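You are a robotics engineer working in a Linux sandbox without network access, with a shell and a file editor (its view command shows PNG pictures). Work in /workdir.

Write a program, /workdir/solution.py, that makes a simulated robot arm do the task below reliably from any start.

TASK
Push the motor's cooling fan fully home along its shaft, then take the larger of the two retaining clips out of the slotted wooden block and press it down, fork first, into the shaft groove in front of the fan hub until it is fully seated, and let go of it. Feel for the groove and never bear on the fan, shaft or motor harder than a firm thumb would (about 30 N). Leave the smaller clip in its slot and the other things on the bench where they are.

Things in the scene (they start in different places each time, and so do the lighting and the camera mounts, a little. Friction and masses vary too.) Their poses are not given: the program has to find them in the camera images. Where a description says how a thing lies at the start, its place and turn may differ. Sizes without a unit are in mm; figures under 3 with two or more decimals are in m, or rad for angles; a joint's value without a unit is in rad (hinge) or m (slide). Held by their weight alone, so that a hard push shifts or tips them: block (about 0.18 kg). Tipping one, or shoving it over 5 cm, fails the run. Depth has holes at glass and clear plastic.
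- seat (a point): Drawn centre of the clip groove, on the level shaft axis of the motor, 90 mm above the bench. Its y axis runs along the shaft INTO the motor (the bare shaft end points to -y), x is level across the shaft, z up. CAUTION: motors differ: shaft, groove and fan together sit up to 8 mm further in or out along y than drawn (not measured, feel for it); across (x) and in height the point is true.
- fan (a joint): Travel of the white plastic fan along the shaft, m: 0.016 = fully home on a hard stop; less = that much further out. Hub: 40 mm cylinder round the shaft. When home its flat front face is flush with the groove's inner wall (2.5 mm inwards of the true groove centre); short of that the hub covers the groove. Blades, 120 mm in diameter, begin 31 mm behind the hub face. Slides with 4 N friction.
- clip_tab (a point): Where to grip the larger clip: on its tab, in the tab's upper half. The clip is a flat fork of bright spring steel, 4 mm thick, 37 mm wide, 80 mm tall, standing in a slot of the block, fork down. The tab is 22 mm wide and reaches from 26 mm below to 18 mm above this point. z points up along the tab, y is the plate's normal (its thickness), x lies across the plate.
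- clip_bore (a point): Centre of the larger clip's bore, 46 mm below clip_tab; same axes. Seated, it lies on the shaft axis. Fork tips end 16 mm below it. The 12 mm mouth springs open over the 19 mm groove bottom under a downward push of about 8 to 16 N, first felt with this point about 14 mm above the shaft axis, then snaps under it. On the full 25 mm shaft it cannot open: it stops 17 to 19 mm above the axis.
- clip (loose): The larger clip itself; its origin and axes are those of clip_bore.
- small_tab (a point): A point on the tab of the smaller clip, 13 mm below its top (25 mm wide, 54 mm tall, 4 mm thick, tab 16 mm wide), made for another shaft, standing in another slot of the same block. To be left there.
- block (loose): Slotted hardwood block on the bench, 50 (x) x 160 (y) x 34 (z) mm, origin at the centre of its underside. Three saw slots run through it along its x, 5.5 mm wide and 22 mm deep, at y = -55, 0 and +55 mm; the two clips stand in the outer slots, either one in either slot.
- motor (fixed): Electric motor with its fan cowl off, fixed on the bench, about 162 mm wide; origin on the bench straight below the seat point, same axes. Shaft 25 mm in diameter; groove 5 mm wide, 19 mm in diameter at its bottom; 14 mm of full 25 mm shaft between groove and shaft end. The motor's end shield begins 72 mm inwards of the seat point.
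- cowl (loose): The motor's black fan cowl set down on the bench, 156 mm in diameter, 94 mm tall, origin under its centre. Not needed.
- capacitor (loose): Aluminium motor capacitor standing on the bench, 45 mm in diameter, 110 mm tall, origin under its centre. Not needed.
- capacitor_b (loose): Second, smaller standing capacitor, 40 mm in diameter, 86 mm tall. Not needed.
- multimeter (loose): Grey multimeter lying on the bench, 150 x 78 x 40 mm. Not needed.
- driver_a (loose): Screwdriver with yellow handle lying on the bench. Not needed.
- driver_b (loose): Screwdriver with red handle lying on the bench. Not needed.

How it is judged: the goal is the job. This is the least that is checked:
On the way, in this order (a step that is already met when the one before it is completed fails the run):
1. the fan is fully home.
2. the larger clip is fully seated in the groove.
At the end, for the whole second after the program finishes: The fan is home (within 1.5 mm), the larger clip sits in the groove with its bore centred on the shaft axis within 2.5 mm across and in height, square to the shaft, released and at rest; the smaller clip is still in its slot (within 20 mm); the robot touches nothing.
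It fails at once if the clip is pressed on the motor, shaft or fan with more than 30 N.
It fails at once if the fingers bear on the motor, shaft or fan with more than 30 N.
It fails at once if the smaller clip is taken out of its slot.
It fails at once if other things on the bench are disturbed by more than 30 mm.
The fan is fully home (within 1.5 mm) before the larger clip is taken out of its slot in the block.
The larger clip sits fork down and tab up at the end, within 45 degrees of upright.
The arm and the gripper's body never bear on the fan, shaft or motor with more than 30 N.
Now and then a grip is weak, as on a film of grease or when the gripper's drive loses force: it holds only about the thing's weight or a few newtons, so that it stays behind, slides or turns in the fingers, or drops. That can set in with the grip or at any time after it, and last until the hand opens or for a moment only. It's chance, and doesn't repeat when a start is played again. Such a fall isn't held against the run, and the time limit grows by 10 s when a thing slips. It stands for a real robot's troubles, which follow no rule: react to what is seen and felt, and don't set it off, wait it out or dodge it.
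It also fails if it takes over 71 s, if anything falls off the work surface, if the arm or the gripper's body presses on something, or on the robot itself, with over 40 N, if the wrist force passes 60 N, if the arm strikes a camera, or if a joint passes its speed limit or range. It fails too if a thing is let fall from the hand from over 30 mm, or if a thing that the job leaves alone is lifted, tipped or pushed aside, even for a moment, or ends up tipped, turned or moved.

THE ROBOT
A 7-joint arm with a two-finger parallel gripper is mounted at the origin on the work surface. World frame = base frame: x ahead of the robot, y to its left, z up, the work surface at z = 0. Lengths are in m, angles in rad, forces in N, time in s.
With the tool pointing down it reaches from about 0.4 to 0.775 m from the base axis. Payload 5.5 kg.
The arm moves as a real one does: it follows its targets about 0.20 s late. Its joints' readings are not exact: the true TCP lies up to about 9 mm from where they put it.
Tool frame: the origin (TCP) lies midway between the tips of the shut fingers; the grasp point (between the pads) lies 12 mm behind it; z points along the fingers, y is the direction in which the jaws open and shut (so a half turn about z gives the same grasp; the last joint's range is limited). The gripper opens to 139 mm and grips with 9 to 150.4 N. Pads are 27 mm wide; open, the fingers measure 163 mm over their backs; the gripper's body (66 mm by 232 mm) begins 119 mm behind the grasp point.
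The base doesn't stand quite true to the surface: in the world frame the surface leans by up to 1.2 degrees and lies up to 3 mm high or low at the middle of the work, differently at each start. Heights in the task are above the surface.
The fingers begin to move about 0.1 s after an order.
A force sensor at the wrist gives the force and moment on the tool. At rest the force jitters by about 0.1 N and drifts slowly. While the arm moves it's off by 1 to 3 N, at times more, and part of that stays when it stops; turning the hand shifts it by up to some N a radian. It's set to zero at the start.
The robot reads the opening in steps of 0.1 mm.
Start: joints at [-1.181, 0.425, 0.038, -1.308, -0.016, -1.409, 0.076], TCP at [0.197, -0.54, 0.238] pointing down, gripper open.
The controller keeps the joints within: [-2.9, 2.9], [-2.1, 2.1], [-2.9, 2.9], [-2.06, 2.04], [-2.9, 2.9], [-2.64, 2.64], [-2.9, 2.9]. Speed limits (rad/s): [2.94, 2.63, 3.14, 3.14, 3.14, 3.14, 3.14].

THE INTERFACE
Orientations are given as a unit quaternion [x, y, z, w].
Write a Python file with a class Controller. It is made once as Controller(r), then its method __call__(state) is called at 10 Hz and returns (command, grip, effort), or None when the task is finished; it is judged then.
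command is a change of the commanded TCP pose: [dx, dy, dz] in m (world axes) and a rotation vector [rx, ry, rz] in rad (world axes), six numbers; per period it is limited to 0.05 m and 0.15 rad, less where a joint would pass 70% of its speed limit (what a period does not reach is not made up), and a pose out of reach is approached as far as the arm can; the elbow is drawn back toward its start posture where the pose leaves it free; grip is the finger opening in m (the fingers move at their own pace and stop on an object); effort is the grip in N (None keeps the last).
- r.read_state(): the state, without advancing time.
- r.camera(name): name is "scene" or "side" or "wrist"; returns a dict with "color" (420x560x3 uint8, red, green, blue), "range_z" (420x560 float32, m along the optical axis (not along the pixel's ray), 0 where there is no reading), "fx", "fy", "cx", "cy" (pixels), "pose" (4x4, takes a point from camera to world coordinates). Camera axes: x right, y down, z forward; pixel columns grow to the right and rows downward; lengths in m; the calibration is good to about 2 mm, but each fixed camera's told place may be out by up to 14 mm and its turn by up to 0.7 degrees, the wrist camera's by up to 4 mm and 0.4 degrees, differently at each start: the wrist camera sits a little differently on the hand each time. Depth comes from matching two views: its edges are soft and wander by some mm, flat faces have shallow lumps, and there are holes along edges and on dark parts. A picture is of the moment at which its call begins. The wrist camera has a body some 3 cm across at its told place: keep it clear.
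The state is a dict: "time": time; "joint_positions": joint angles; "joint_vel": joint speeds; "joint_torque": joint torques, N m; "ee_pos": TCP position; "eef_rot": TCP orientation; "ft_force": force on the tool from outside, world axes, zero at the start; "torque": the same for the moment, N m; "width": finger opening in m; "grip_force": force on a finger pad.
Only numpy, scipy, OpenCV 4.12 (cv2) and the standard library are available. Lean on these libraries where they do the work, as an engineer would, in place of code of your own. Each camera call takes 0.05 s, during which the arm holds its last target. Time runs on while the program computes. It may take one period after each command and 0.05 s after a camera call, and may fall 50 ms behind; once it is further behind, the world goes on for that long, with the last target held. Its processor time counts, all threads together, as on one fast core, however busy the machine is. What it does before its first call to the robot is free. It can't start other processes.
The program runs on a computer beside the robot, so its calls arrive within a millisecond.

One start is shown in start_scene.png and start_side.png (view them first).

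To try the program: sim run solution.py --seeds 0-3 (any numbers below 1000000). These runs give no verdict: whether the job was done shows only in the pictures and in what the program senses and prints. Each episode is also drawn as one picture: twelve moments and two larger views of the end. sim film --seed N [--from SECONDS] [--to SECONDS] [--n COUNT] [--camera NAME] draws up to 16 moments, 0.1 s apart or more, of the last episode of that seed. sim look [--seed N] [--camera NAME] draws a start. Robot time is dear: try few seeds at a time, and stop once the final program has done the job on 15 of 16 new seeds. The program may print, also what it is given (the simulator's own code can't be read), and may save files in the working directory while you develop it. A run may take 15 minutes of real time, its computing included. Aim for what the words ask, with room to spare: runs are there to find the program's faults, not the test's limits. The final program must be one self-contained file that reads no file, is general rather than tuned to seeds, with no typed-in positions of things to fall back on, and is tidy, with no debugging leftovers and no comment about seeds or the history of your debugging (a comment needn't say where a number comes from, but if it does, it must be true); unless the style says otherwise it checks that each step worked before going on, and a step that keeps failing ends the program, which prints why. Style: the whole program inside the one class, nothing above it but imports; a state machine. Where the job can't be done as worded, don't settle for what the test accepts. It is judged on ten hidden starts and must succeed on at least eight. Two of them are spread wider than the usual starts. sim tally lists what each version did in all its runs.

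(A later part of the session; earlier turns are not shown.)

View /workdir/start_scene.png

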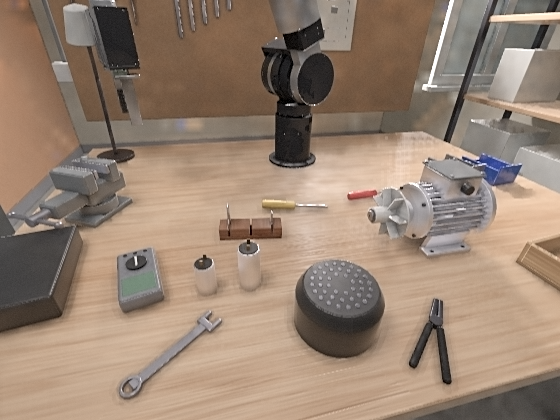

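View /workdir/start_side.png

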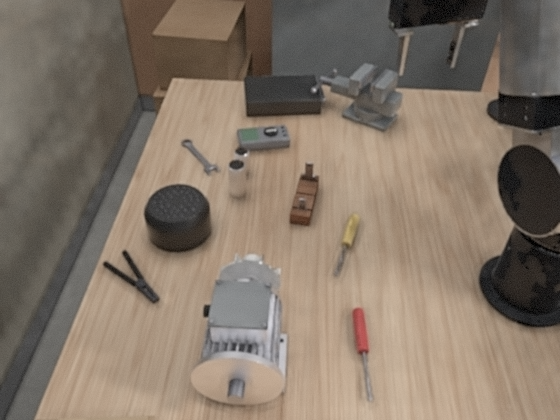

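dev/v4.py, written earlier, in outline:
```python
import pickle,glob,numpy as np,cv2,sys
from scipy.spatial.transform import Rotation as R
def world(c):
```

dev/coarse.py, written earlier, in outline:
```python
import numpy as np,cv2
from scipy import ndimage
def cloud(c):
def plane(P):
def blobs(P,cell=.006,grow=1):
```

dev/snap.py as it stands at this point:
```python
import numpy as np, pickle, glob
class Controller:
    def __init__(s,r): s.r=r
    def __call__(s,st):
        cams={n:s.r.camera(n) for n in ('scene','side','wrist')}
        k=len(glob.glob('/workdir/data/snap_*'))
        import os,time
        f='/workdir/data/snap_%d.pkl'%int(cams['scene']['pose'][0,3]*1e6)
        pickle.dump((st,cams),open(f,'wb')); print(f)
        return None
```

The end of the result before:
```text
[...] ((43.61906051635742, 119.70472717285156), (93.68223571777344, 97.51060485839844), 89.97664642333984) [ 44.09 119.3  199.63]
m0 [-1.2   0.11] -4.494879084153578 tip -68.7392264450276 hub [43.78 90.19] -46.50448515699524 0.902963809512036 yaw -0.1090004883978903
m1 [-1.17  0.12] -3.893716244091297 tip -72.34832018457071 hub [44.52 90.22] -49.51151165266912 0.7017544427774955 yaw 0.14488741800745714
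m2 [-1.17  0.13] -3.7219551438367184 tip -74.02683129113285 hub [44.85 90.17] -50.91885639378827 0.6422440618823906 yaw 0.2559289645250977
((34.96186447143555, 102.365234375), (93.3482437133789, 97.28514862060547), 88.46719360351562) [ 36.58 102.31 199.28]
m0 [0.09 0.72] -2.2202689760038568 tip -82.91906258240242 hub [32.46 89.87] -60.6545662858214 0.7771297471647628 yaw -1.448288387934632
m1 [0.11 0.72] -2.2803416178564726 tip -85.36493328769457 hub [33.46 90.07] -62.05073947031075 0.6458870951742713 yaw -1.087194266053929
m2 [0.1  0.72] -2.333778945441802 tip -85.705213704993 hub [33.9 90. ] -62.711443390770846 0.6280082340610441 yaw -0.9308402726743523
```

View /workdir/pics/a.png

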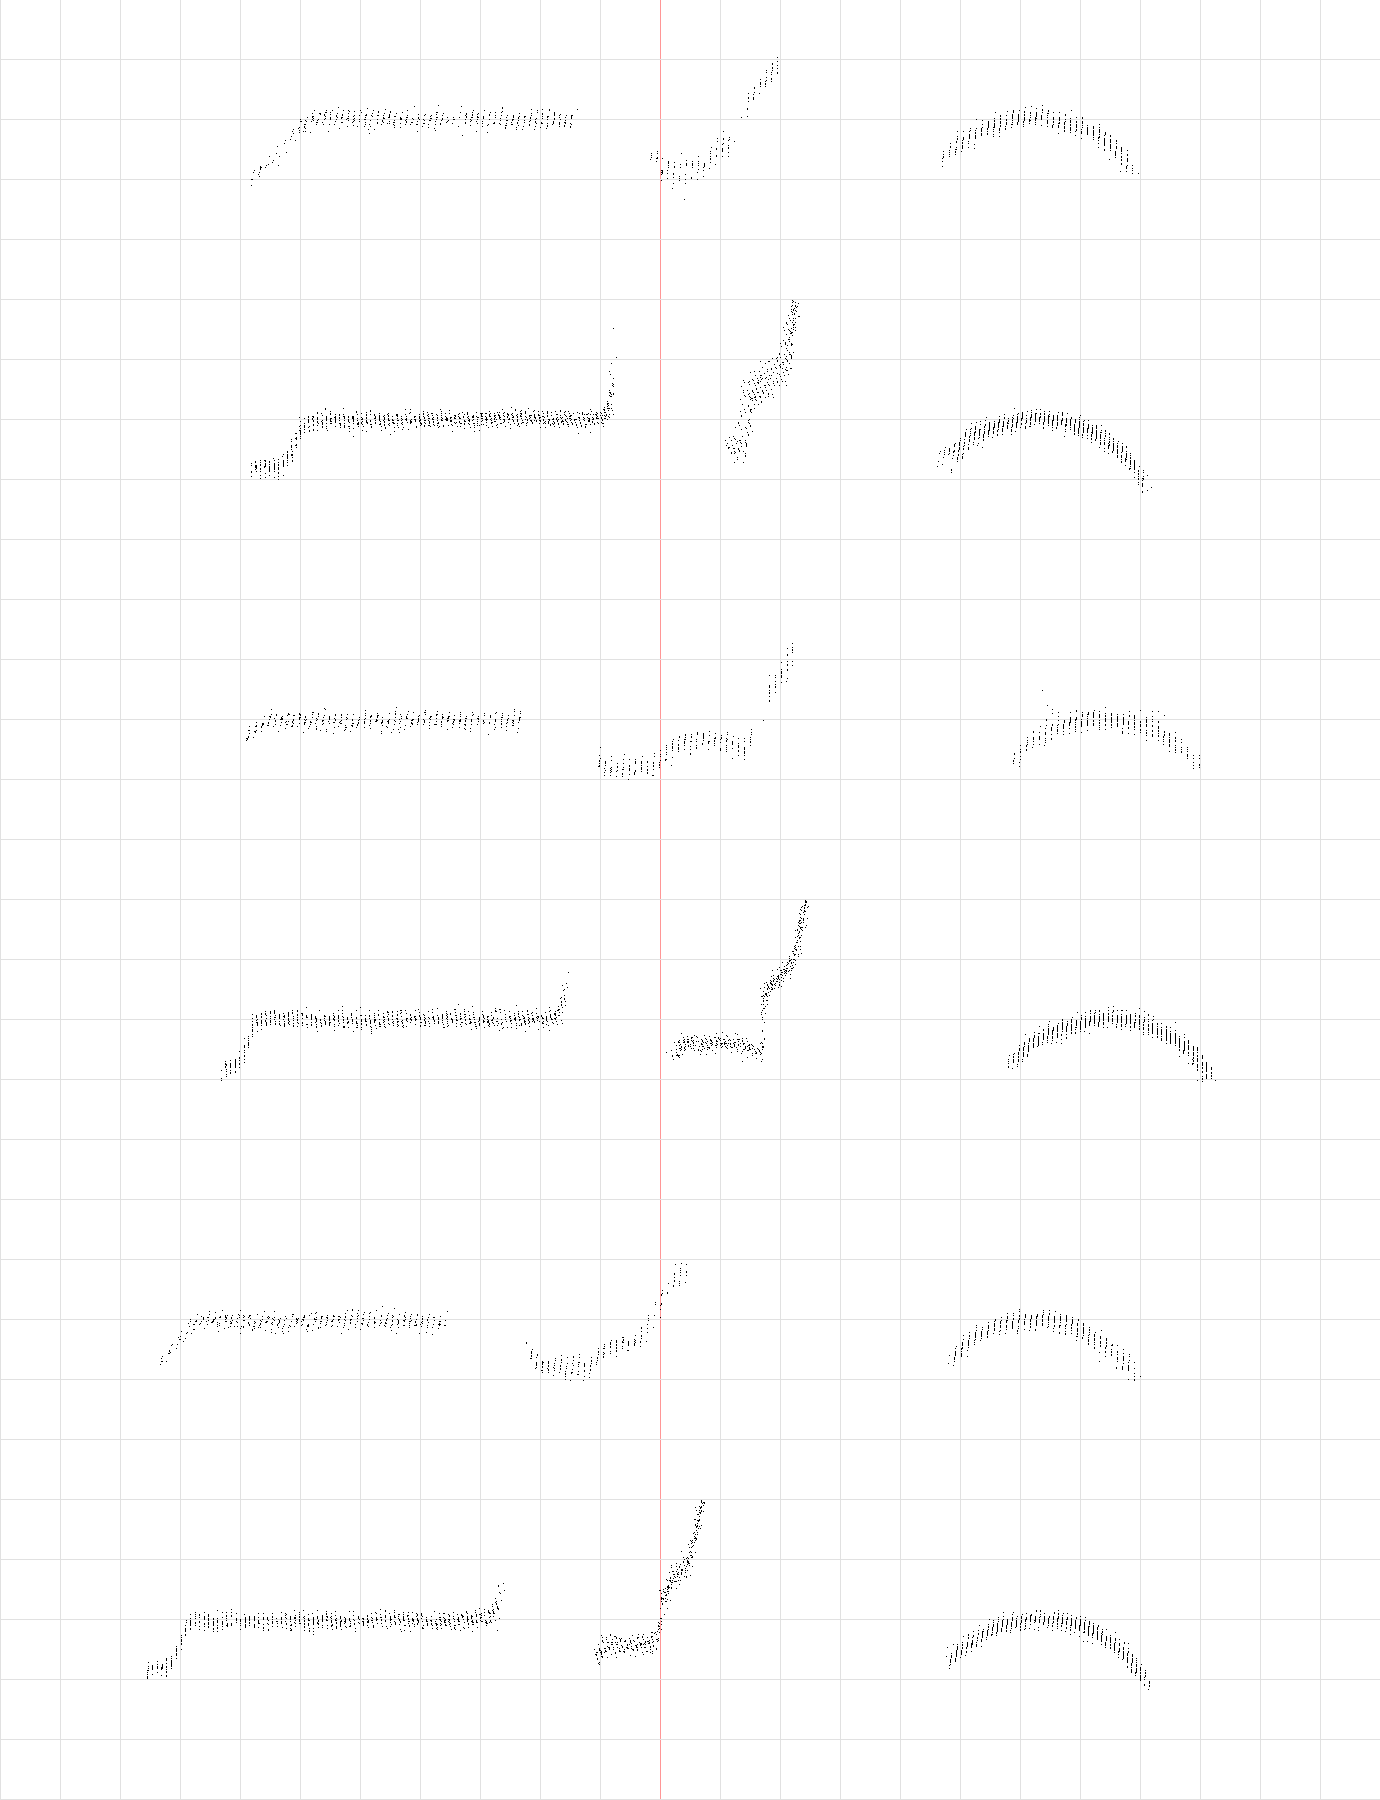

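```bash
cd /workdir; (sed '/^if __name__/,$d' dev/coarse.py; cat dev/base.py; cat <<'E'
from scipy.optimize import least_squares
def world(c):
    z=c['range_z'];v,u=np.mgrid[:420,:560]
    return np.stack([(u-c['cx'])/c['fx']*z,(v-c['cy'])/c['fy']*z,z],-1)@c['pose'][:3,:3].T+c['pose'][:3,3]
class Controller(Base):
    tag='p2'
    def creep(s,d,v,f,mx,M):
        f0=np.mean([l[0]['ft_force'] for l in s.log[-3:]],0);p0=s.p.copy()
        while np.linalg.norm(s.p-p0)<mx:
            F=s.st['ft_force']-f0
            print('%.2f cmd %s ee %s F %s'%(s.st['time'],np.round((s.p-s.o)@M*1e3,2),np.round((s.st['ee_pos']-s.o)@M*1e3,2),np.round(F@M,1)))
            if -F@d>f: break
            yield s.step(s.p+d*v*.1)
        for i in range(8):
            yield np.zeros(6)
            F=s.st['ft_force']-f0
            print('  hold %.2f cmd %s ee %s F %s'%(s.st['time'],np.round((s.p-s.o)@M*1e3,2),np.round((s.st['ee_pos']-s.o)@M*1e3,2),np.round(F@M,1)))
    def run(s):
        c,ax,h,o=coarse({n:s.shot(n,n) for n in('scene','side')})
        s.shot('open');s.w=0.0;s.e=40
        y=np.r_[ax,0];x=np.array([y[1],-y[0],0]);seat=np.r_[c,0]-.18*y
        yield from s.move(seat-.068*x+.08*y+[0,0,.28],s.down(x)); s.shot('m0')
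        yield from s.move(seat-.05*x-.02*y+[0,0,.26],settle=0)
        yield from s.move(seat-.05*x-.02*y+[0,0,.16],settle=8); c=s.shot('m1')
        z=c['range_z'];g=cv2.morphologyEx(z,cv2.MORPH_GRADIENT,np.ones((3,3)))
        P=world(c)[(z>.2)&(g<.006)];k=plane(P);n=np.r_[-k[:2],1];n/=np.linalg.norm(n)
        x=x-n*(x@n);x/=np.linalg.norm(x);M=np.c_[x,np.cross(n,x),n];o=seat.copy();o[2]=o[:2]@k[:2]+k[2]
        Q=(P-o)@M
        H=Q[(Q[:,2]>.106)&(Q[:,2]<.114)&(np.abs(Q[:,0])<.04)&(Q[:,1]<.06)&(Q[:,1]>-.05)]
        face=np.percentile(H[:,1],.2);hub=H[(H[:,1]>face+.004)&(H[:,1]<face+.025)]
        s.o=o+M@[hub[:,0].mean(),face,.09];print('face',face,hub[:,0].mean())
        Rt=R.from_matrix(M@np.diag([1,-1,-1]))
        yield from s.move(s.o+M@[0,.005,.045],Rt,settle=0)
        yield from s.move(s.o+M@[0,.005,.026],Rt,settle=8)
        yield from s.creep(-n,.003,5,.012,M)
        top=(s.st['ee_pos']-s.o)@n
        yield from s.move(s.o+M@[0,.005,top+.005],settle=0)
        yield from s.move(s.o+M@[0,-.018,top+.005],settle=0)
        yield from s.move(s.o+M@[0,-.018,top-.005],settle=8)
        yield from s.creep(M[:,1],.005,12,.03,M)
        s.shot('push');s.shot('push_s','scene')
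        yield from s.move(s.p-M[:,1]*.005,settle=0)
        yield from s.move(s.o+M@[-.05,-.02,.07],settle=8);s.shot('m2')
E
) > dev/probe2.py; sim run dev/probe2.py --seeds 1
```

```text
seed 1: ran (20.5 s)
  peaks (forces smoothed over 0.04 s; joint_speed as a share of its limit): {'wrist_N': 16.9, 'joint_speed': 0.17}
  printed:
    face 4.2737804728370814e-05 -0.005084627363396552
    8.15 cmd [-0.  5. 26.] ee [-0.31  4.9  26.31] F [ 0.  -0.1  0.2]
    8.25 cmd [-0.   5.  25.7] ee [-0.18  4.9  26.33] F [-0.1 -0.1  0. ]
    8.35 cmd [-0.   5.  25.4] ee [-0.19  4.91 26.25] F [-0.1 -0.   0.1]
    8.45 cmd [-0.   5.  25.1] ee [-0.12  4.92 26.02] F [ 0.1  0.  -0.1]
    8.55 cmd [-0.   5.  24.8] ee [-0.11  4.92 25.73] F [-0.1  0.2  0.1]
    8.65 cmd [-0.   5.  24.5] ee [-0.11  4.92 25.42] F [-0.2  0.1 -0. ]
    8.75 cmd [-0.   5.  24.2] ee [-0.11  4.92 25.13] F [ 0. -0.  0.]
    8.85 cmd [-0.   5.  23.9] ee [-0.1   4.92 24.84] F [-0.1 -0.   0. ]
    8.95 cmd [-0.   5.  23.6] ee [-0.09  4.93 24.55] F [-0.2  0.1 -0. ]
    9.05 cmd [-0.   5.  23.3] ee [-0.09  4.92 24.24] F [-0.  -0.  -0.1]
    9.15 cmd [-0.  5. 23.] ee [-0.09  4.92 23.94] F [0.  0.  0.1]
    9.25 cmd [-0.   5.  22.7] ee [-0.09  4.92 23.65] F [0.1 0.1 0.1]
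    9.35 cmd [-0.   5.  22.4] ee [-0.09  4.92 23.35] F [-0.2 -0.1 -0. ]
    9.45 cmd [-0.   5.  22.1] ee [-0.09  4.93 23.05] F [-0.2  0.1  0. ]
    9.55 cmd [-0.   5.  21.8] ee [-0.1   4.93 22.74] F [0.1 0.2 0. ]
    9.65 cmd [-0.   5.  21.5] ee [-0.09  4.93 22.45] F [-0.  -0.1 -0. ]
    9.75 cmd [-0.   5.  21.2] ee [-0.08  4.93 22.15] F [-0.   0.   0.2]
    9.85 cmd [-0.   5.  20.9] ee [-0.07  4.92 21.86] F [-0.2  0.1  0.1]
    9.95 cmd [-0.   5.  20.6] ee [-0.05  4.93 21.57] F [-0.3  0.1 -0. ]
    10.05 cmd [-0.   5.  20.3] ee [-2.000e-02  4.930e+00  2.129e+01] F [0.  0.1 0.2]
    10.15 cmd [-0.  5. 20.] ee [1.000e-02 4.920e+00 2.101e+01] F [-0.1 -0.   0.1]
    10.25 cmd [-0.   5.  19.7] ee [ 0.03  4.91 20.82] F [-0.7  0.6  6.3]
      hold 10.35 cmd [-0.   5.  19.7] ee [ 0.04  4.91 20.79] F [-1.6  0.8  8.9]
      hold 10.45 cmd [-0.   5.  19.7] ee [ 0.05  4.9  20.77] F [-1.8  1.1 10. ]
      hold 10.55 cmd [-0.   5.  19.7] ee [ 0.05  4.9  20.77] F [-2.   1.1 10.5]
      hold 10.65 cmd [-0.   5.  19.7] ee [ 0.05  4.9  20.76] F [-2.2  1.2 10.9]
      hold 10.75 cmd [-0.   5.  19.7] ee [ 0.06  4.9  20.76] F [-2.4  1.3 11. ]
      hold 10.85 cmd [-0.   5.  19.7] ee [ 0.06  4.9  20.75] F [-2.7  1.3 11.1]
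      hold 10.95 cmd [-0.   5.  19.7] ee [ 0.07  4.89 20.76] F [-2.8  1.3 11.3]
      hold 11.05 cmd [-0.   5.  19.7] ee [ 0.07  4.9  20.76] F [-3.1  1.3 11.4]
    12.75 cmd [  0.   -18.    15.76] ee [ -0.09 -18.08  16.28] F [-0.1 -0.1 -0.1]
    12.85 cmd [  0.   -17.5   15.76] ee [ -0.13 -18.07  16.28] F [0.1 0.1 0.1]
    12.95 cmd [ -0.   -17.    15.76] ee [ -0.19 -17.92  16.16] F [0.  0.1 0.3]
    13.05 cmd [ -0.   -16.5   15.76] ee [ -0.19 -17.52  16.08] F [-0.1 -0.   0.1]
    13.15 cmd [ -0.   -16.    15.76] ee [ -0.07 -17.02  16.08] F [-0.   0.1  0.1]
    13.25 cmd [ -0.   -15.5   15.76] ee [  0.02 -16.51  16.08] F [0.2 0.1 0. ]
    13.35 cmd [ -0.   -15.    15.76] ee [ 1.000e-02 -1.602e+01  1.605e+01] F [ 0.3 -0.1 -0.2]
    13.45 cmd [ -0.   -14.5   15.76] ee [ -0.1  -15.53  15.95] F [-0.  -0.4 -0. ]
    13.55 cmd [ -0.   -14.    15.76] ee [ -0.14 -15.04  15.88] F [0.1 0.  0.1]
    13.65 cmd [ -0.   -13.5   15.76] ee [ -0.16 -14.58  15.84] F [ 0.3 -1.2 -0. ]
    13.75 cmd [ -0.   -13.    15.76] ee [ -0.17 -14.54  15.85] F [ 0.4 -3.2 -0.1]
    13.85 cmd [ -0.   -12.5   15.76] ee [ -0.18 -14.39  15.84] F [ 0.6 -4.1  0. ]
    13.95 cmd [ -0.   -12.    15.76] ee [ -0.18 -13.84  15.81] F [-0.1 -4.   1.8]
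    14.05 cmd [ -0.   -11.5   15.76] ee [ -0.18 -13.2   15.76] F [-0.5 -4.3  4.1]
    14.15 cmd [ -0.   -11.    15.76] ee [ -0.2  -12.56  15.78] F [ 0.5 -4.2  2.6]
    14.25 cmd [ -0.   -10.5   15.76] ee [ -0.22 -11.78  15.8 ] F [ 0.4 -4.2  1. ]
    14.35 cmd [ -0.   -10.    15.76] ee [ -0.23 -11.11  15.82] F [ 0.5 -4.3 -0.9]
    14.45 cmd [-0.   -9.5  15.76] ee [ -0.23 -10.53  15.84] F [ 0.3 -3.9 -2.2]
    14.55 cmd [-0.   -9.   15.76] ee [ -0.24 -10.01  15.85] F [ 0.6 -4.  -3.2]
    14.65 cmd [-0.   -8.5  15.76] ee [-0.25 -9.49 15.87] F [ 0.8 -4.3 -4.2]
    14.75 cmd [-0.   -8.   15.76] ee [-0.25 -9.   15.9 ] F [ 0.6 -4.3 -4.1]
    14.85 cmd [-0.   -7.5  15.76] ee [-0.26 -8.54 15.97] F [ 0.1 -4.1 -3.8]
    14.95 cmd [-0.   -7.   15.76] ee [-0.27 -8.06 16.02] F [-0.2 -4.2 -4.1]
    15.05 cmd [-0.   -6.5  15.76] ee [-0.27 -7.56 16.06] F [-0.2 -4.  -4.1]
    15.15 cmd [-0.   -6.   15.76] ee [-0.27 -7.07 16.08] F [-0.8 -4.5 -4. ]
    15.25 cmd [-0.   -5.5  15.76] ee [-0.28 -6.58 16.07] F [-0.8 -4.2 -4.1]
    15.35 cmd [-0.   -5.   15.76] ee [-0.29 -6.07 16.07] F [-0.9 -4.4 -3.8]
    15.45 cmd [-0.   -4.5  15.76] ee [-0.28 -5.59 16.07] F [-1.4 -4.4 -3.8]
    15.55 cmd [-0.   -4.   15.76] ee [-0.29 -5.07 16.07] F [-1.6 -4.3 -3.9]
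    15.65 cmd [-0.   -3.5  15.76] ee [-0.29 -4.57 16.07] F [-1.9 -4.3 -4.1]
    15.75 cmd [-0.   -3.   15.76] ee [-0.29 -4.07 16.06] F [-2.2 -4.  -4.2]
    15.85 cmd [-0.   -2.5  15.76] ee [-0.29 -3.57 16.07] F [-2.4 -4.2 -3.9]
    15.95 cmd [-0.   -2.   15.76] ee [-0.24 -3.09 16.11] F [-2.7 -4.3 -3.1]
    16.05 cmd [-0.   -1.5  15.76] ee [-0.21 -2.59 16.14] F [-2.9 -4.2 -3.1]
    16.15 cmd [-0.   -1.   15.76] ee [-0.21 -2.09 16.14] F [-3.  -4.2 -2.7]
    16.25 cmd [-0.   -0.5  15.76] ee [-0.22 -1.59 16.13] F [-3.1 -4.2 -2.8]
    16.35 cmd [-0.    0.   15.76] ee [-0.24 -1.43 16.14] F [-2.8 -6.7 -3.7]
    16.45 cmd [-0.    0.5  15.76] ee [-0.25 -1.4  16.15] F [-2.4 -8.9 -4.3]
    16.55 cmd [-0.    1.   15.76] ee [-0.27 -1.38 16.16] F [ -2.4 -10.1  -4.9]
    16.65 cmd [-0.    1.5  15.76] ee [-0.27 -1.35 16.18] F [ -1.9 -11.7  -5.4]
    16.75 cmd [-0.    2.   15.76] ee [-0.28 -1.34 16.19] F [ -1.9 -13.   -5.8]
      hold 16.85 cmd [-0.    2.   15.76] ee [-0.28 -1.32 16.2 ] F [ -1.6 -14.4  -6.7]
      hold 16.95 cmd [-0.    2.   15.76] ee [-0.28 -1.32 16.21] F [ -1.5 -15.1  -6.9]
      hold 17.05 cmd [-0.    2.   15.76] ee [-0.29 -1.32 16.22] F [ -1.3 -15.1  -7.2]
      hold 17.15 cmd [-0.    2.   15.76] ee [-0.28 -1.32 16.23] F [ -1.1 -15.   -7.6]
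      hold 17.25 cmd [-0.    2.   15.76] ee [-0.28 -1.31 16.23] F [ -1.1 -14.9  -7.9]
      hold 17.35 cmd [-0.    2.   15.76] ee [-0.28 -1.32 16.23] F [ -1.1 -14.8  -8.2]
      hold 17.45 cmd [-0.    2.   15.76] ee [-0.29 -1.32 16.23] F [ -1.1 -14.6  -8.2]
      hold 17.55 cmd [-0.    2.   15.76] ee [-0.29 -1.31 16.24] F [ -1.1 -14.7  -8.6]
    /workdir/data/p2_1130146.pkl
seed 1 drawn, picture: /workdir/pics/film_17_1.png
1 run
```

```bash
cd /workdir; cat > dev/v7.py <<'E'
import sys,time;sys.path.insert(0,'dev')
from v4 import *
from coarse import plane,blobs,coarse
lsd=cv2.createLineSegmentDetector()
def yaw(c,M,o,hmin,guess,im=None):
    Hh=((world(c)-o)@M)[...,2];Hh[c['range_z']<.27]=-1
    Hh=cv2.dilate(Hh.astype(np.float32),np.ones((5,5)))
    near=cv2.dilate(((c['range_z']<.27)&(c['range_z']>0)).astype(np.uint8),np.ones((11,11)))
    S=lsd.detect(cv2.cvtColor(c['color'],cv2.COLOR_RGB2GRAY))[0].reshape(-1,2,2)
    mid=S.mean(1).astype(int);S=S[(Hh[mid[:,1],mid[:,0]]>hmin)&(near[mid[:,1],mid[:,0]]==0)]
    ray=np.dstack([(S[...,0]-c['cx'])/c['fx'],(S[...,1]-c['cy'])/c['fy'],np.ones(S.shape[:2])])@c['pose'][:3,:3].T@M
    q=ray[...,:2]/-ray[...,2:];d=q[:,1]-q[:,0];L=np.linalg.norm(S[:,1]-S[:,0],axis=1)
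    a=(np.degrees(np.arctan2(d[:,1],d[:,0]))-guess+45)%90-45
    m=(np.abs(a)<2.5)&(L>20)
    med=np.quantile(a[m],.5,weights=L[m]**2,method='inverted_cdf')
    m2=m&(np.abs(a-med)<.7)
    print('   segs',np.c_[a[m]+guess,L[m]][np.argsort(-L[m])][:12].T[0],'->',round(med+guess,2),round(np.average(a[m2],weights=L[m2]**2)+guess,2))
rows=[]
for f,g0 in zip(sorted(glob.glob('data/p1_*')),(-4.2,0,-1)):
    log,sh=pickle.load(open(f,'rb'))
    for key in('m0','m1','b0','b1'):
        st,c=sh[key];z=c['range_z'];g=cv2.morphologyEx(z,cv2.MORPH_GRADIENT,np.ones((3,3)))
        P=world(c)[(z>.27)&(g<.008)];k=plane(P);n=np.r_[-k[:2],1];n/=np.linalg.norm(n)
        x=R.from_quat(st['eef_rot']).as_matrix()[:,0];x-=n*(x@n);x/=np.linalg.norm(x);M=np.c_[x,np.cross(n,x),n]
        o=sh[key[0]+'0'][0]['ee_pos'].copy();o[2]=o[:2]@k[:2]+k[2]
        Q=(P-o)@M*1000
        print(f,key)
        if key[0]=='m': yaw(c,M,o,.08,g0)
        else:
            Q=Q[np.hypot(Q[:,0]-50,Q[:,1])<110]
            T=Q[np.abs(Q[:,2]-34)<3];T=T[max(blobs(T/1000,.003,2),key=np.sum)];rect=cv2.minAreaRect(T[:,:2].astype(np.float32));print('  ',rect)
            a=(rect[2]+45)%90-45
            yaw(c,M,o,.025,a)
            Q=(world(c)[z>.27]-o)@M*1000
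            Q=(Q-[*rect[0],0])@R.from_euler('z',a,degrees=True).as_matrix()
            Q=Q[(np.abs(Q[:,0])<35)&(np.abs(Q[:,1])<90)]
            rows.append(np.hstack([scat(Q,1,2,(-90,20),(90,100),3)[::-1]]+[scat(Q[np.abs(Q[:,1]-y)<12],0,2,(-35,20),(35,100),3)[::-1] for y in(-55,55)]))
cv2.imwrite('pics/a.png',np.vstack(rows))
E
python3 dev/v7.py
```

View /workdir/pics/a.png

```text
data/p1_1116950.pkl m0
   segs [-4.03 -4.1  -4.31 -2.79 -4.37 -2.85 -4.38 -3.79 -4.85 -3.41 -6.17 -4.97] -> -4.1 -4.09
data/p1_1116950.pkl m1
   segs [-4.21 -4.25 -4.26 -4.3  -4.64 -2.71 -4.73 -4.   -4.88 -4.81 -4.01 -4.2 ] -> -4.25 -4.33
data/p1_1116950.pkl b0
   ((57.12199401855469, 1.2286834716796875), (158.66627502441406, 48.16704177856445), 88.54153442382812)
   segs [-0.54 -1.49 -2.12 -1.36 -1.63 -1.27 -1.89 -2.56 -2.46 -1.24] -> -1.49 -1.62
data/p1_1116950.pkl b1
   ((57.06138610839844, 1.0692062377929688), (158.5166473388672, 49.20736312866211), 89.0525894165039)
   segs [-1.73 -1.38 -1.3  -2.   -1.1  -1.38  1.26 -1.2  -1.95 -1.55 -0.86 -0.74] -> -1.38 -1.48
data/p1_1130146.pkl m0
   segs [ 0.42 -0.14  0.12 -0.05  1.4   0.43  0.39  0.19  0.08  0.3   0.3   0.89] -> 0.12 0.14
data/p1_1130146.pkl m1
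   segs [-0.81 -0.35 -0.79 -1.48 -0.57  0.25 -0.02  0.92  0.02  0.18 -0.59  0.36] -> -0.57 -0.54
data/p1_1130146.pkl b0
   ((52.10081481933594, 5.960960388183594), (47.03478240966797, 158.03382873535156), 0.979800283908844)
   segs [0.54 0.83 0.43 0.57 0.3  0.75 1.78 1.24 1.06 1.6  2.43 1.41] -> 0.75 0.68
data/p1_1130146.pkl b1
   ((51.86161804199219, 4.923637390136719), (48.02055740356445, 159.37289428710938), 1.0699564218521118)
   segs [1.09 0.57 0.76 0.29 0.31 1.73 0.44 1.77 0.42 3.02 2.84 1.7 ] -> 0.76 0.59
data/p1_1131900.pkl m0
   segs [-1.16 -0.4  -0.39 -1.05  0.34  0.04  0.01 -0.29 -0.13 -1.51  0.03  1.16] -> -0.39 -0.32
data/p1_1131900.pkl m1
   segs [-0.77 -0.9  -1.46 -0.92 -0.93 -0.73 -0.13 -1.21  0.31 -0.59 -0.73 -0.01] -> -0.9 -0.96
data/p1_1131900.pkl b0
   ((43.9819450378418, -9.843757629394531), (157.5938720703125, 47.37495803833008), 89.9992446899414)
   segs [-0.12  0.65  0.23  0.43  0.26 -0.45 -0.23  0.48  1.7   0.93  0.62 -0.57] -> 0.26 0.29
data/p1_1131900.pkl b1
   ((43.99785614013672, -10.789421081542969), (48.45951843261719, 158.28591918945312), 0.006689447909593582)
   segs [-0.17  0.01  0.07  0.09 -0.04 -0.    0.53  0.08  0.75 -0.18 -0.36 -0.26] -> -0.0 0.0
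```

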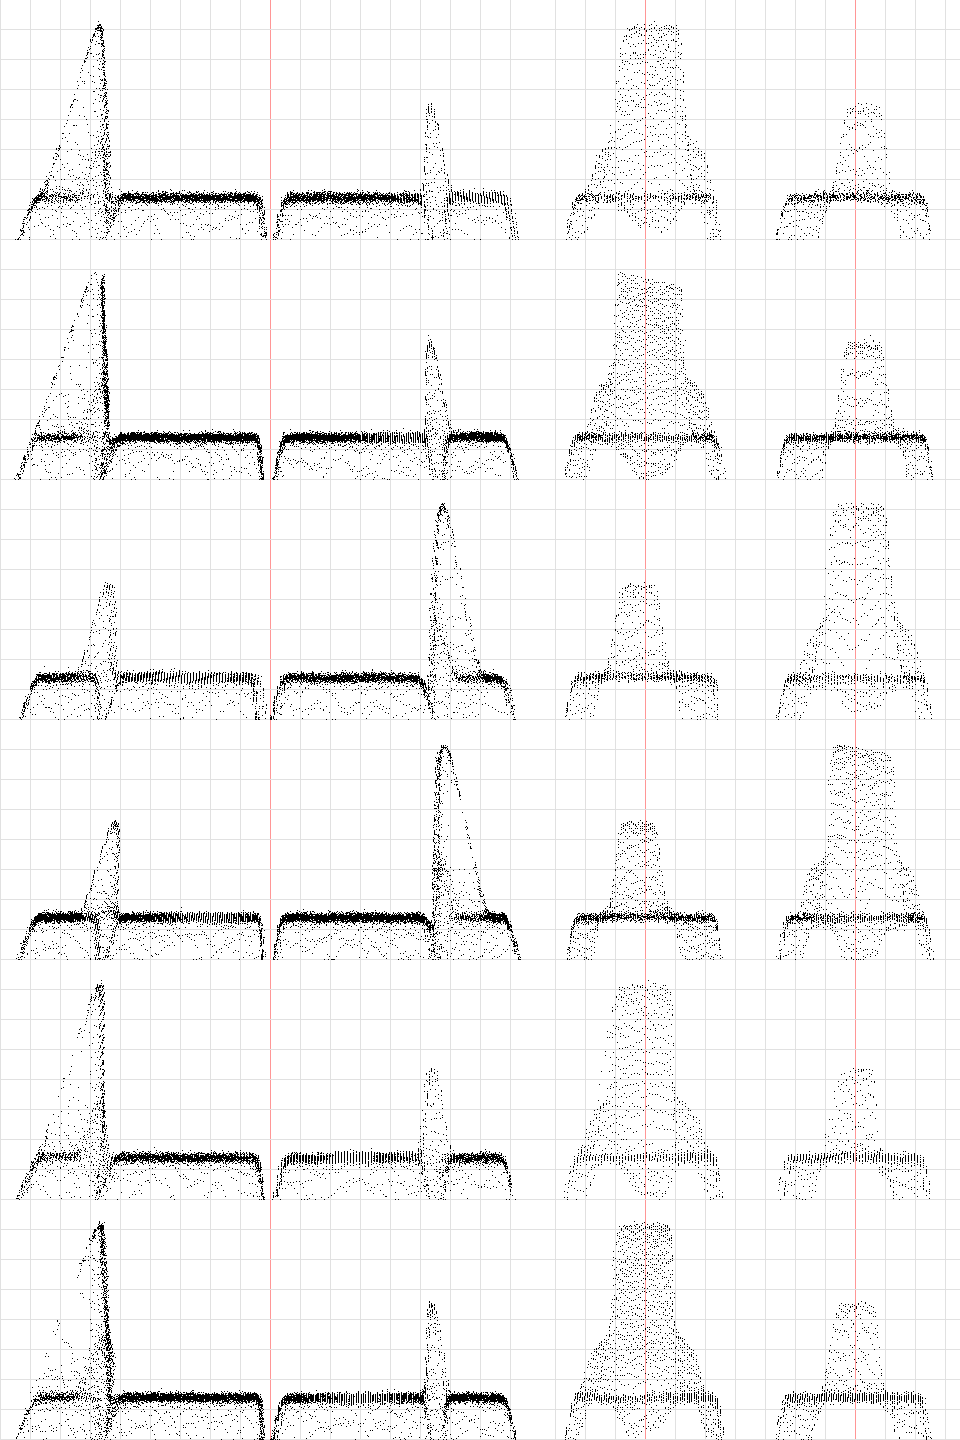

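```bash
cd /workdir; cat > solution.py <<'E'
import cv2
import numpy as np
from scipy import ndimage
from scipy.optimize import least_squares
from scipy.spatial.transform import Rotation


class Controller:
    """Pushes the fan home, then seats the larger retaining clip in the shaft groove.

    A state machine: each state is a generator method that yields one arm command per
    period and returns the name of the next state.
    """

    PERIOD = 0.1
    MAX_VISITS = 5

    # Motor (m)
    AXIS_HEIGHT = 0.090
    HUB_RADIUS = 0.020
    LID_HEIGHT = 0.1995
    LID_TO_HUB = 0.180
    BARE_SHAFT = 0.019
    # Block and clip (m)
    BLOCK_HEIGHT = 0.034
    SLOT_Y = 0.055
    CLIP_THICKNESS = 0.004
    TOP_IN_SLOT = 0.092
    TOP_TO_BORE = 0.064
    GRIP_DEPTH = 0.030
    # Gripper (m, N)
    FINGER_HALF_WIDTH = 0.0133
    FINGER_THICKNESS = 0.0125
    EFFORT = 70.0

    class Fault(Exception):
        """A step did not work; the machine goes on from the named state."""

        def __init__(self, why, retry):
            super().__init__(why)
            self.retry = retry

    class Frame:
        """An origin and three axes (columns) in the world."""

        def __init__(self, origin, axes):
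            self.origin, self.axes = np.array(origin, float), np.array(axes, float)

        def local(self, points):
            return (points - self.origin) @ self.axes

        def world(self, *xyz):
            return self.origin + self.axes @ xyz

        def moved(self, x=0.0, y=0.0, z=0.0, yaw=0.0):
            turn = Rotation.from_euler("z", yaw).as_matrix()
            return type(self)(self.world(x, y, z), self.axes @ turn)

        def hand_down(self):
            return Rotation.from_matrix(self.axes * [1, -1, -1])

    def __init__(self, r):
        self.robot = r
        self.state = "survey"
        self.steps = None
        self.visits = {}
        self.trouble = "no fault"
        self.opening = r.read_state()["width"]
        self.target = None
        self.turn = None
        self.camera_shift = np.zeros(3)
        self.pixels = np.mgrid[:420, :560].astype(np.float32)

    def __call__(self, state):
        self.now = state
        if self.target is None:
            self.target = np.array(state["ee_pos"])
            self.turn = Rotation.from_quat(state["eef_rot"])
        while self.state != "done":
            if self.steps is None:
                self.visits[self.state] = self.visits.get(self.state, 0) + 1
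                if self.visits[self.state] > self.MAX_VISITS:
                    print(f"Giving up at '{self.state}': {self.trouble}")
                    return None
                self.steps = getattr(self, self.state)()
            try:
                return next(self.steps), self.opening, self.EFFORT
            except StopIteration as finished:
                self.state = finished.value
            except self.Fault as fault:
                self.trouble = str(fault)
                print(f"{state['time']:.1f} s, {self.state}: {fault}")
                self.state = fault.retry
            self.steps = None
        return None

    # ------------------------------------------------------------------ states

    def survey(self):
        yield from self.hold(1)
        self.calibrate_camera()
        points, colours = self.bench_cloud()
        self.obstacles = points[points[:, 2] > 0.05]
        self.seat = self.rough_motor(points)
        self.block_guesses = self.rough_blocks(points, colours)
        self.opening = 0.0
        return "view_motor"

    def view_motor(self):
        yield from self.move(self.seat.world(-0.068, 0.07, 0.19), self.seat.hand_down())
        yield from self.settle()
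        self.seat = self.fit_motor(self.wrist_cloud(2))
        return "view_hub"

    def view_hub(self):
        yield from self.move(self.seat.world(-0.05, -0.015, 0.06), self.seat.hand_down())
        yield from self.settle()
        self.seat, bare = self.fit_hub(self.wrist_cloud(2), self.seat)
        self.fan_travel = self.BARE_SHAFT - bare
        return "touch_hub"

    def touch_hub(self):
        seat = self.seat
        yield from self.move(seat.world(0, 0.006, 0.04), through=True)
        yield from self.move(seat.world(0, 0.006, self.HUB_RADIUS + 0.006))
        yield from self.settle()
        touched = yield from self.feel(-seat.axes[:, 2], 0.004, 2.0, 0.013)
        if touched is None:
            raise self.Fault("the hub is not where it was seen", "view_motor")
        error = seat.local(touched)[2] - self.HUB_RADIUS
        self.seat = seat.moved(z=error)
        self.camera_shift[2] -= error
        yield self.step(self.seat.world(0, 0.006, self.HUB_RADIUS + 0.004))
        return "push_fan"

    def push_fan(self):
        seat = self.seat
        start = -self.FINGER_THICKNESS - 0.005
        yield from self.move(seat.world(0, start, self.HUB_RADIUS + 0.005))
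        yield from self.move(seat.world(0, start, self.HUB_RADIUS - 0.0047), speed=0.03)
        yield from self.settle()
        stop = yield from self.feel(seat.axes[:, 1], 0.006, 11.0, 0.032)
        if stop is None:
            raise self.Fault("the fan met no stop", "view_motor")
        self.seat = seat.moved(y=seat.local(stop)[1] + self.FINGER_THICKNESS)
        yield self.step(stop - 0.004 * seat.axes[:, 1])
        return "check_fan"

    def check_fan(self):
        yield from self.move(self.seat.world(0, -0.02, 0.035), through=True)
        yield from self.move(self.seat.world(-0.04, -0.02, 0.045))
        yield from self.settle()
        seen, bare = self.fit_hub(self.wrist_cloud(3), self.seat)
        self.seat = self.seat.moved(x=self.seat.local(seen.origin)[0])
        if bare < self.BARE_SHAFT - 0.004:
            raise self.Fault("the fan is not home", "push_fan")
        return "view_block"

    def view_block(self):
        guess = self.block_guesses[0]
        self.opening = 0.03
        yield from self.travel(guess.world(-0.06, 0, 0.15), guess.hand_down())
        yield from self.settle()
        points = self.wrist_cloud(3)
        self.block = self.fit_block(points, guess)
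        self.clip = self.fit_clip_in_block(points)
        return "grasp"

    def grasp(self):
        yield from self.move(self.clip.world(0, 0, 0.02), self.clip.hand_down())
        yield from self.move(self.clip.world(0, 0, -self.GRIP_DEPTH), speed=0.1)
        yield from self.settle()
        self.opening = 0.0
        yield from self.hold(5)
        if not self.holding():
            raise self.Fault("the fingers missed the clip", "view_block")
        return "lift"

    def lift(self):
        yield from self.move(self.clip.world(0, 0, 0.005), speed=0.06)
        yield from self.settle()
        if not self.holding():
            raise self.Fault("the clip stayed behind", "view_block")
        self.hang = self.TOP_TO_BORE - self.GRIP_DEPTH
        self.wrist_cloud(2)
        return "carry"

    def carry(self):
        yield from self.travel(self.seat.world(0, -0.006, self.hang + 0.045), self.seat.hand_down(), below=0.05)
        yield from self.settle()
        self.wrist_cloud(2)
        if not self.holding():
            raise self.Fault("the clip was dropped", "done")
        return "find_face"

    def find_face(self):
        seat = self.seat
        yield from self.move(seat.world(0, -0.0055, self.hang + 0.023), speed=0.06)
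        yield from self.settle()
        touched = yield from self.feel(seat.axes[:, 1], 0.003, 1.5, 0.008)
        if touched is None:
            raise self.Fault("the clip did not meet the hub face", "done")
        self.groove_y = seat.local(touched)[1] - 0.0004
        return "press"

    def press(self):
        seat = self.seat
        yield self.step(seat.world(0, self.groove_y, self.hang + 0.023))
        yield from self.hold(3)
        zero = self.force_zero
        x, z = 0.0, 0.023
        while True:
            force = (self.now["ft_force"] - zero) @ seat.axes
            height = seat.local(self.now["ee_pos"])[2] - self.hang
            if height > 0.0155 and force[2] > 6:
                raise self.Fault("the clip is on the shaft, not in the groove", "done")
            if force[2] > 20 or (height < 0.002 and force[2] > 10) or height < -0.004:
                break
            x += np.clip(force[0] * 4e-5, -2e-4, 2e-4)
            z -= 0.0003
            yield self.step(seat.world(x, self.groove_y, self.hang + z))
        yield self.step(self.now["ee_pos"])
        yield from self.hold(3)
        return "release"

    def release(self):
        self.opening = 0.016
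        yield from self.hold(4)
        yield from self.move(self.target + 0.045 * self.seat.axes[:, 2], speed=0.1)
        return "check_clip"

    def check_clip(self):
        yield from self.move(self.seat.world(-0.06, -0.07, 0.09))
        yield from self.settle()
        self.wrist_cloud(2)
        return "done"

    # ------------------------------------------------------------------ motion

    def step(self, position, turn=None):
        turn = self.turn if turn is None else turn
        command = np.r_[position - self.target, (turn * self.turn.inv()).as_rotvec()]
        self.target, self.turn = np.array(position), turn
        return command

    def hold(self, periods):
        for _ in range(periods):
            yield np.zeros(6)

    def move(self, position, turn=None, speed=0.35, through=False):
        turn = self.turn if turn is None else turn
        start, start_turn = self.target, self.turn
        spin = (turn * start_turn.inv()).as_rotvec()
        length = np.linalg.norm(position - start)
        seconds = max(1.5 * length / speed, 1.5 * np.linalg.norm(spin), np.sqrt(4 * length))
        count = max(1, int(np.ceil(seconds / self.PERIOD)))
        for t in np.arange(1, count + 1) / count:
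            s = t * t * (3 - 2 * t)
            yield self.step(start + s * (position - start), Rotation.from_rotvec(s * spin) * start_turn)

    def travel(self, position, turn, below=0.0):
        start = self.target
        path = np.linspace(start[:2], position[:2], 30)
        near = np.linalg.norm(self.obstacles[::3, None, :2] - path[3:-3], axis=2).min(1) < 0.035
        tallest = self.obstacles[::3][near, 2].max(initial=0.1)
        height = max(tallest + below + 0.025, start[2], position[2])
        yield from self.move(np.r_[start[:2], height])
        yield from self.move(np.r_[position[:2], height], turn)
        yield from self.move(position)

    def settle(self):
        yield from self.hold(3)
        for _ in range(8):
            before = self.now["ee_pos"]
            yield from self.hold(1)
            if np.linalg.norm(self.now["ee_pos"] - before) < 0.0002:
                break

    def feel(self, direction, speed, force, reach):
        readings = []
        for _ in range(2):
            readings.append(self.now["ft_force"])
            yield from self.hold(1)
        self.force_zero = np.mean(readings + [self.now["ft_force"]], axis=0)
        for _ in range(int(reach / (speed * self.PERIOD))):
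            yield self.step(self.target + direction * speed * self.PERIOD)
            if (self.force_zero - self.now["ft_force"]) @ direction > force:
                return np.array(self.now["ee_pos"])
        return None

    def holding(self):
        return abs(self.now["width"] - self.CLIP_THICKNESS) < 0.0015

    # -------------------------------------------------------------- perception

    def picture(self, name):
        view = self.robot.camera(name)
        depth = view["range_z"]
        rows, columns = self.pixels
        rays = np.dstack([(columns - view["cx"]) / view["fx"], (rows - view["cy"]) / view["fy"], np.ones_like(depth)])
        points = (rays * depth[..., None]) @ view["pose"][:3, :3].T + view["pose"][:3, 3]
        return points, view["color"], depth

    def hand(self):
        state = self.robot.read_state()
        return self.Frame(state["ee_pos"], Rotation.from_quat(state["eef_rot"]).as_matrix())

    def wrist_cloud(self, pictures):
        clouds = []
        for _ in range(pictures):
            hand = self.hand()
            points, _, depth = self.picture("wrist")
            clouds.append(points[depth > 0.15] + hand.axes @ self.camera_shift)
        return np.vstack(clouds)

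    def calibrate_camera(self):
        self.camera_shift = np.zeros(3)
        points = self.hand().local(self.wrist_cloud(2))
        x, y, z = points.T
        sides, pads = [], []
        for sign in (-1, 1):
            finger = points[(np.abs(sign * y - 0.075) < 0.02) & (np.abs(z + 0.031) < 0.019) & (np.abs(x) < 0.03)]
            sides.append(np.percentile(finger[:, 0], 85))
            pads.append(np.median(finger[np.abs(finger[:, 0] - sides[-1] + 0.011) < 0.005, 1]))
        self.camera_shift = np.array([self.FINGER_HALF_WIDTH - np.mean(sides), -np.mean(pads), 0.0])

    @staticmethod
    def bench_plane(points):
        points = points[np.abs(points[:, 2]) < 0.045]
        points = points[:: max(1, len(points) // 8000)]
        design = np.c_[points[:, :2], np.ones(len(points))]
        inliers = np.ones(len(points), bool)
        for tolerance in (0.02, 0.01, 0.006, 0.003, 0.003):
            plane = np.linalg.lstsq(design[inliers], points[inliers, 2], rcond=None)[0]
            inliers = np.abs(design @ plane - points[:, 2]) < tolerance
        return plane

    def on_bench(self, points, frame, height=0.0):
        plane = self.bench_plane(points)
        up = np.r_[-plane[:2], 1.0]
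        up /= np.linalg.norm(up)
        y = np.cross(up, frame.axes[:, 0])
        y /= np.linalg.norm(y)
        above = (frame.origin[2] - plane @ np.r_[frame.origin[:2], 1.0]) * up[2]
        return self.Frame(frame.origin + (height - above) * up, np.c_[np.cross(y, up), y, up])

    @staticmethod
    def clusters(points, cell):
        if not len(points):
            return []
        index = tuple(((points[:, :2] - points[:, :2].min(0)) / cell).astype(int).T)
        grid = np.zeros([i.max() + 1 for i in index], bool)
        grid[index] = True
        labels, count = ndimage.label(ndimage.binary_dilation(grid), np.ones((3, 3)))
        return sorted((points[labels[index] == k + 1] for k in range(count)), key=len, reverse=True)

    @staticmethod
    def rectangle(points):
        centre, (width, length), angle = cv2.minAreaRect(points[:, :2].astype(np.float32))
        if width > length:
            width, length, angle = length, width, angle + 90
        return np.array(centre), width, length, np.radians((angle + 90) % 180 - 90)

    def bench_cloud(self):
        clouds, colours = [], []
        for name in ("scene", "side"):
            points, colour, depth = self.picture(name)
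            radius = np.hypot(points[..., 0], points[..., 1])
            keep = (depth > 0) & (cv2.morphologyEx(depth, cv2.MORPH_GRADIENT, np.ones((3, 3))) < 0.03)
            keep &= (radius > 0.25) & (radius < 1.05) & (points[..., 0] > 0.1) & (np.abs(points[..., 2] - 0.09) < 0.14)
            points = points[keep]
            plane = self.bench_plane(points)
            points[:, 2] -= points[:, :2] @ plane[:2] + plane[2]
            clouds.append(points)
            colours.append(colour[keep])
        return np.vstack(clouds), np.vstack(colours).astype(float)

    def rough_motor(self, points):
        lids = self.clusters(points[np.abs(points[:, 2] - self.LID_HEIGHT) < 0.015], 0.006)
        if not lids:
            raise self.Fault("the motor was not found", "survey")
        lid = lids[0][:, :2].mean(0)
        offsets = points[:, :2] - lid
        distance = np.linalg.norm(offsets, axis=1)
        fan = offsets[(distance > 0.125) & (distance < 0.19) & (np.abs(points[:, 2] - 0.14) < 0.02)]
        if len(fan) < 10:
            raise self.Fault("the fan was not found", "survey")
        outward = np.median(fan, axis=0)
        at_lid = self.Frame([*lid, self.AXIS_HEIGHT], np.eye(3)).moved(yaw=np.arctan2(outward[0], -outward[1]))
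        return at_lid.moved(y=-self.LID_TO_HUB)

    def rough_blocks(self, points, colours):
        cells = tuple(((points[:, :2] - points[:, :2].min(0)) / 0.005).astype(int).T)
        tallest = np.zeros([i.max() + 1 for i in cells])
        np.maximum.at(tallest, cells, points[:, 2])
        low = ndimage.maximum_filter(tallest, 3)[cells] < 0.05
        brown = colours[:, 0] - colours[:, 2] > 0.22 * colours[:, 0]
        guesses = []
        for cluster in self.clusters(points[low & brown & (points[:, 2] > 0.025)], 0.006):
            centre, width, length, yaw = self.rectangle(cluster)
            if len(cluster) > 100 and np.linalg.norm(centre) < 0.82:
                misfit = abs(length - 0.165) + abs(width - 0.06)
                guesses.append((misfit, self.Frame([*centre, 0], np.eye(3)).moved(yaw=yaw)))
        if not guesses:
            raise self.Fault("the block was not found", "survey")
        return [frame for _, frame in sorted(guesses, key=lambda guess: guess[0])]

    def fit_motor(self, points):
        frame = self.on_bench(points, self.seat, self.AXIS_HEIGHT)
        local = frame.local(points)
        lids = self.clusters(local[np.abs(local[:, 2] + self.AXIS_HEIGHT - self.LID_HEIGHT) < 0.004], 0.004)
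        if not lids:
            raise self.Fault("the motor's terminal box is not in view", "view_motor")
        lid = self.rectangle(lids[0])[0]
        for _ in range(2):
            hub = frame.local(self.fit_hub(points, frame)[0].origin)
            yaw = np.arctan2(hub[0] - lid[0], lid[1] - hub[1])
            lid_world = frame.world(*lid, 0)
            frame = frame.moved(hub[0], hub[1], yaw=yaw)
            lid = frame.local(lid_world)[:2]
        return frame

    def fit_hub(self, points, guess):
        frame = self.on_bench(points, guess, self.AXIS_HEIGHT)
        local = frame.local(points)
        local = local[(np.abs(local[:, 0]) < 0.045) & (np.abs(local[:, 1]) < 0.045) & (np.abs(local[:, 2] - 0.016) < 0.008)]
        tops = self.clusters(local[local[:, 2] > 0.017], 0.002)
        if not tops or len(tops[0]) < 100:
            raise self.Fault("the fan hub is not in view", "view_motor")
        face = np.percentile(tops[0][:, 1], 0.5)
        hub = tops[0][np.abs(tops[0][:, 1] - face - 0.014) < 0.01]
        x = np.median(hub[:, 0])
        hub = local[(np.abs(local[:, 1] - face - 0.014) < 0.01) & (np.abs(local[:, 0] - x) < 0.016)]
        x = least_squares(lambda c: np.hypot(hub[:, 0] - c[0], hub[:, 2] - c[1]) - self.HUB_RADIUS, [x, 0.0],
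                          loss="soft_l1", f_scale=0.0005, x_scale=0.001).x[0]
        ridge = local[(np.abs(local[:, 0] - x) < 0.005) & (local[:, 1] > face - 0.026)]
        end = np.percentile(ridge[:, 1], 0.5)
        return frame.moved(x, face), face - end

    def fit_block(self, points, guess):
        frame = self.on_bench(points, guess)
        local = frame.local(points)
        top = local[(np.abs(local[:, 2] - self.BLOCK_HEIGHT) < 0.003) & (np.hypot(local[:, 0], local[:, 1]) < 0.13)]
        for cluster in self.clusters(top, 0.004)[:3]:
            centre, width, length, yaw = self.rectangle(cluster)
            if abs(width - 0.05) < 0.008 and abs(length - 0.16) < 0.01:
                return frame.moved(*centre, yaw=yaw)
        self.block_guesses = self.block_guesses[1:] + self.block_guesses[:1]
        raise self.Fault("the block is not in view", "view_block")

    def fit_clip_in_block(self, points):
        local = self.block.local(points)
        local = local[(np.abs(local[:, 0]) < 0.04) & (np.abs(local[:, 2] - self.TOP_IN_SLOT + 0.006) < 0.011)]
        tabs = {y: local[np.abs(local[:, 1] - y) < 0.012] for y in (-self.SLOT_Y, self.SLOT_Y)}
        y = max(tabs, key=lambda slot: len(tabs[slot]))
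        if len(tabs[y]) < 40:
            raise self.Fault("the larger clip is not in the block", "view_block")
        return self.block.moved(np.percentile(tabs[y][:, 0], [5, 95]).mean(), y, self.TOP_IN_SLOT)
E
cat > dev/wrap.py <<'E'


import pickle, time as _time
_Base = Controller
class Controller(_Base):
    VERBOSE = __VERBOSE__
    def __init__(s, r):
        class Rob:
            def read_state(_): return r.read_state()
            def camera(_, n):
                st = r.read_state(); c = r.camera(n); s.pics.append((s.state, n, st, c))
                if n == 'scene' and s.key is None: s.key = int(c['pose'][0, 3] * 1e6)
                return c
        s.pics = []; s.log = []; s.key = None; s.last = None; s.notes = []
        super().__init__(Rob())
    def fit_hub(s, p, g):
        f, b = super().fit_hub(p, g); s.say('hub', np.round(g.local(f.origin) * 1e3, 2), 'bare %.1f' % (b * 1e3)); return f, b
    def say(s, *a):
        if s.VERBOSE: print('   ', *a)
    def __call__(s, st):
        np.set_printoptions(precision=2, suppress=True, linewidth=200)
        try: out = super().__call__(st)
        except Exception:
            import traceback; print(traceback.format_exc()); out = None
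        s.log.append((s.state, st, s.target.copy(), s.opening))
        if s.state != s.last:
            s.notes.append('%s@%.1f' % (s.state, st['time'])); s.say('%.1f -> %s' % (st['time'], s.state)); s.last = s.state
        if out is None:
            fr = {k: (v.origin, v.axes) for k, v in vars(s).items() if isinstance(v, s.Frame)}
            misc = {k: v for k, v in vars(s).items() if isinstance(v, (float, int)) or (isinstance(v, np.ndarray) and v.size < 10)}
            print('key', s.key, 'shift', s.camera_shift * 1e3, ' '.join(s.notes) if not s.VERBOSE else '')
            with open('/workdir/data/run_%d.pkl' % s.key, 'wb') as f: pickle.dump((s.log, s.pics, fr, misc), f)
        return out
E
cat > dev/mk.sh <<'E'
#!/bin/bash
# usage: mk.sh verbose [extra]
cat solution.py > dev/t.py; [ -n "$2" ] && cat $2 >> dev/t.py; sed "s/__VERBOSE__/$1/" dev/wrap.py >> dev/t.py
E
cat > dev/tr.py <<'E'
import pickle,sys,numpy as np
np.set_printoptions(precision=2,suppress=True,linewidth=200,formatter={'float':lambda v:'%6.2f'%v})
log,pics,fr,misc=pickle.load(open('data/run_%s.pkl'%sys.argv[1],'rb'))
o,M=fr['seat']
for s,st,t,op in log:
    if s in sys.argv[2:]: print('%.2f %-10s'%(st['time'],s),'cmd',(t-o)@M*1e3,'ee',(st['ee_pos']-o)@M*1e3,'F',st['ft_force']@M,'T',st['torque']@M,'w %.1f g %.0f'%(st['width']*1e3,st['grip_force']))
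E
chmod +x dev/mk.sh
cat > dev/offl.py <<'E'
import sys,glob,pickle,numpy as np,time
sys.path.insert(0,'.')
from solution import Controller
np.set_printoptions(precision=3,suppress=True)
for f in sorted(glob.glob('data/snap_*')):
    st,cams=pickle.load(open(f,'rb'))
    class Rb:
        def read_state(s): return st
        def camera(s,n): return cams[n]
    c=Controller(Rb());t=time.process_time();c(st);c(st)
    print(f,'%.2f'%(time.process_time()-t),c.seat.origin,c.camera_shift*1e3,[(g.origin[:2],round(np.degrees(np.arctan2(g.axes[1,0],g.axes[0,0])))) for g in c.block_guesses])
E
python3 dev/offl.py
```

```text
data/snap_1104751.pkl 0.28 [0.548 0.135 0.09 ] [0.35  0.331 0.   ] [(array([ 0.375, -0.306]), 4)]
data/snap_1106467.pkl 0.35 [ 0.464 -0.104  0.09 ] [ 3.369 -2.172  0.   ] [(array([ 0.457, -0.212]), 21), (array([0.371, 0.18 ]), 6)]
data/snap_1116950.pkl 0.33 [0.547 0.051 0.09 ] [ 2.319 -1.77   0.   ] [(array([ 0.479, -0.153]), 49)]
data/snap_1125418.pkl 0.30 [ 0.629 -0.041  0.09 ] [ 0.236 -2.372  0.   ] [(array([ 0.582, -0.347]), 14), (array([0.416, 0.17 ]), 25)]
data/snap_1126078.pkl 0.32 [0.697 0.07  0.09 ] [2.128 2.162 0.   ] [(array([ 0.587, -0.179]), 17)]
data/snap_1126118.pkl 0.29 [0.684 0.038 0.09 ] [-0.11 -0.48  0.  ] [(array([ 0.54 , -0.186]), -3)]
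data/snap_1127027.pkl 0.31 [ 0.475 -0.011  0.09 ] [ 0.649 -1.723  0.   ] [(array([ 0.445, -0.383]), -41)]
data/snap_1127093.pkl 0.32 [0.643 0.003 0.09 ] [-3.093 -1.667  0.   ] [(array([ 0.535, -0.323]), 31)]
data/snap_1130146.pkl 0.34 [0.621 0.075 0.09 ] [1.657 2.075 0.   ] [(array([ 0.507, -0.388]), -19), (array([0.405, 0.198]), 30)]
data/snap_1131900.pkl 0.31 [ 0.488 -0.098  0.09 ] [ 2.903 -1.33   0.   ] [(array([ 0.416, -0.401]), -20)]
data/snap_1137549.pkl 0.32 [0.501 0.002 0.09 ] [-1.348 -0.199  0.   ] [(array([ 0.448, -0.252]), 16), (array([0.385, 0.143]), 25)]
data/snap_1157695.pkl 0.30 [ 0.498 -0.008  0.09 ] [0.88  0.716 0.   ] [(array([ 0.489, -0.24 ]), -4)]
```

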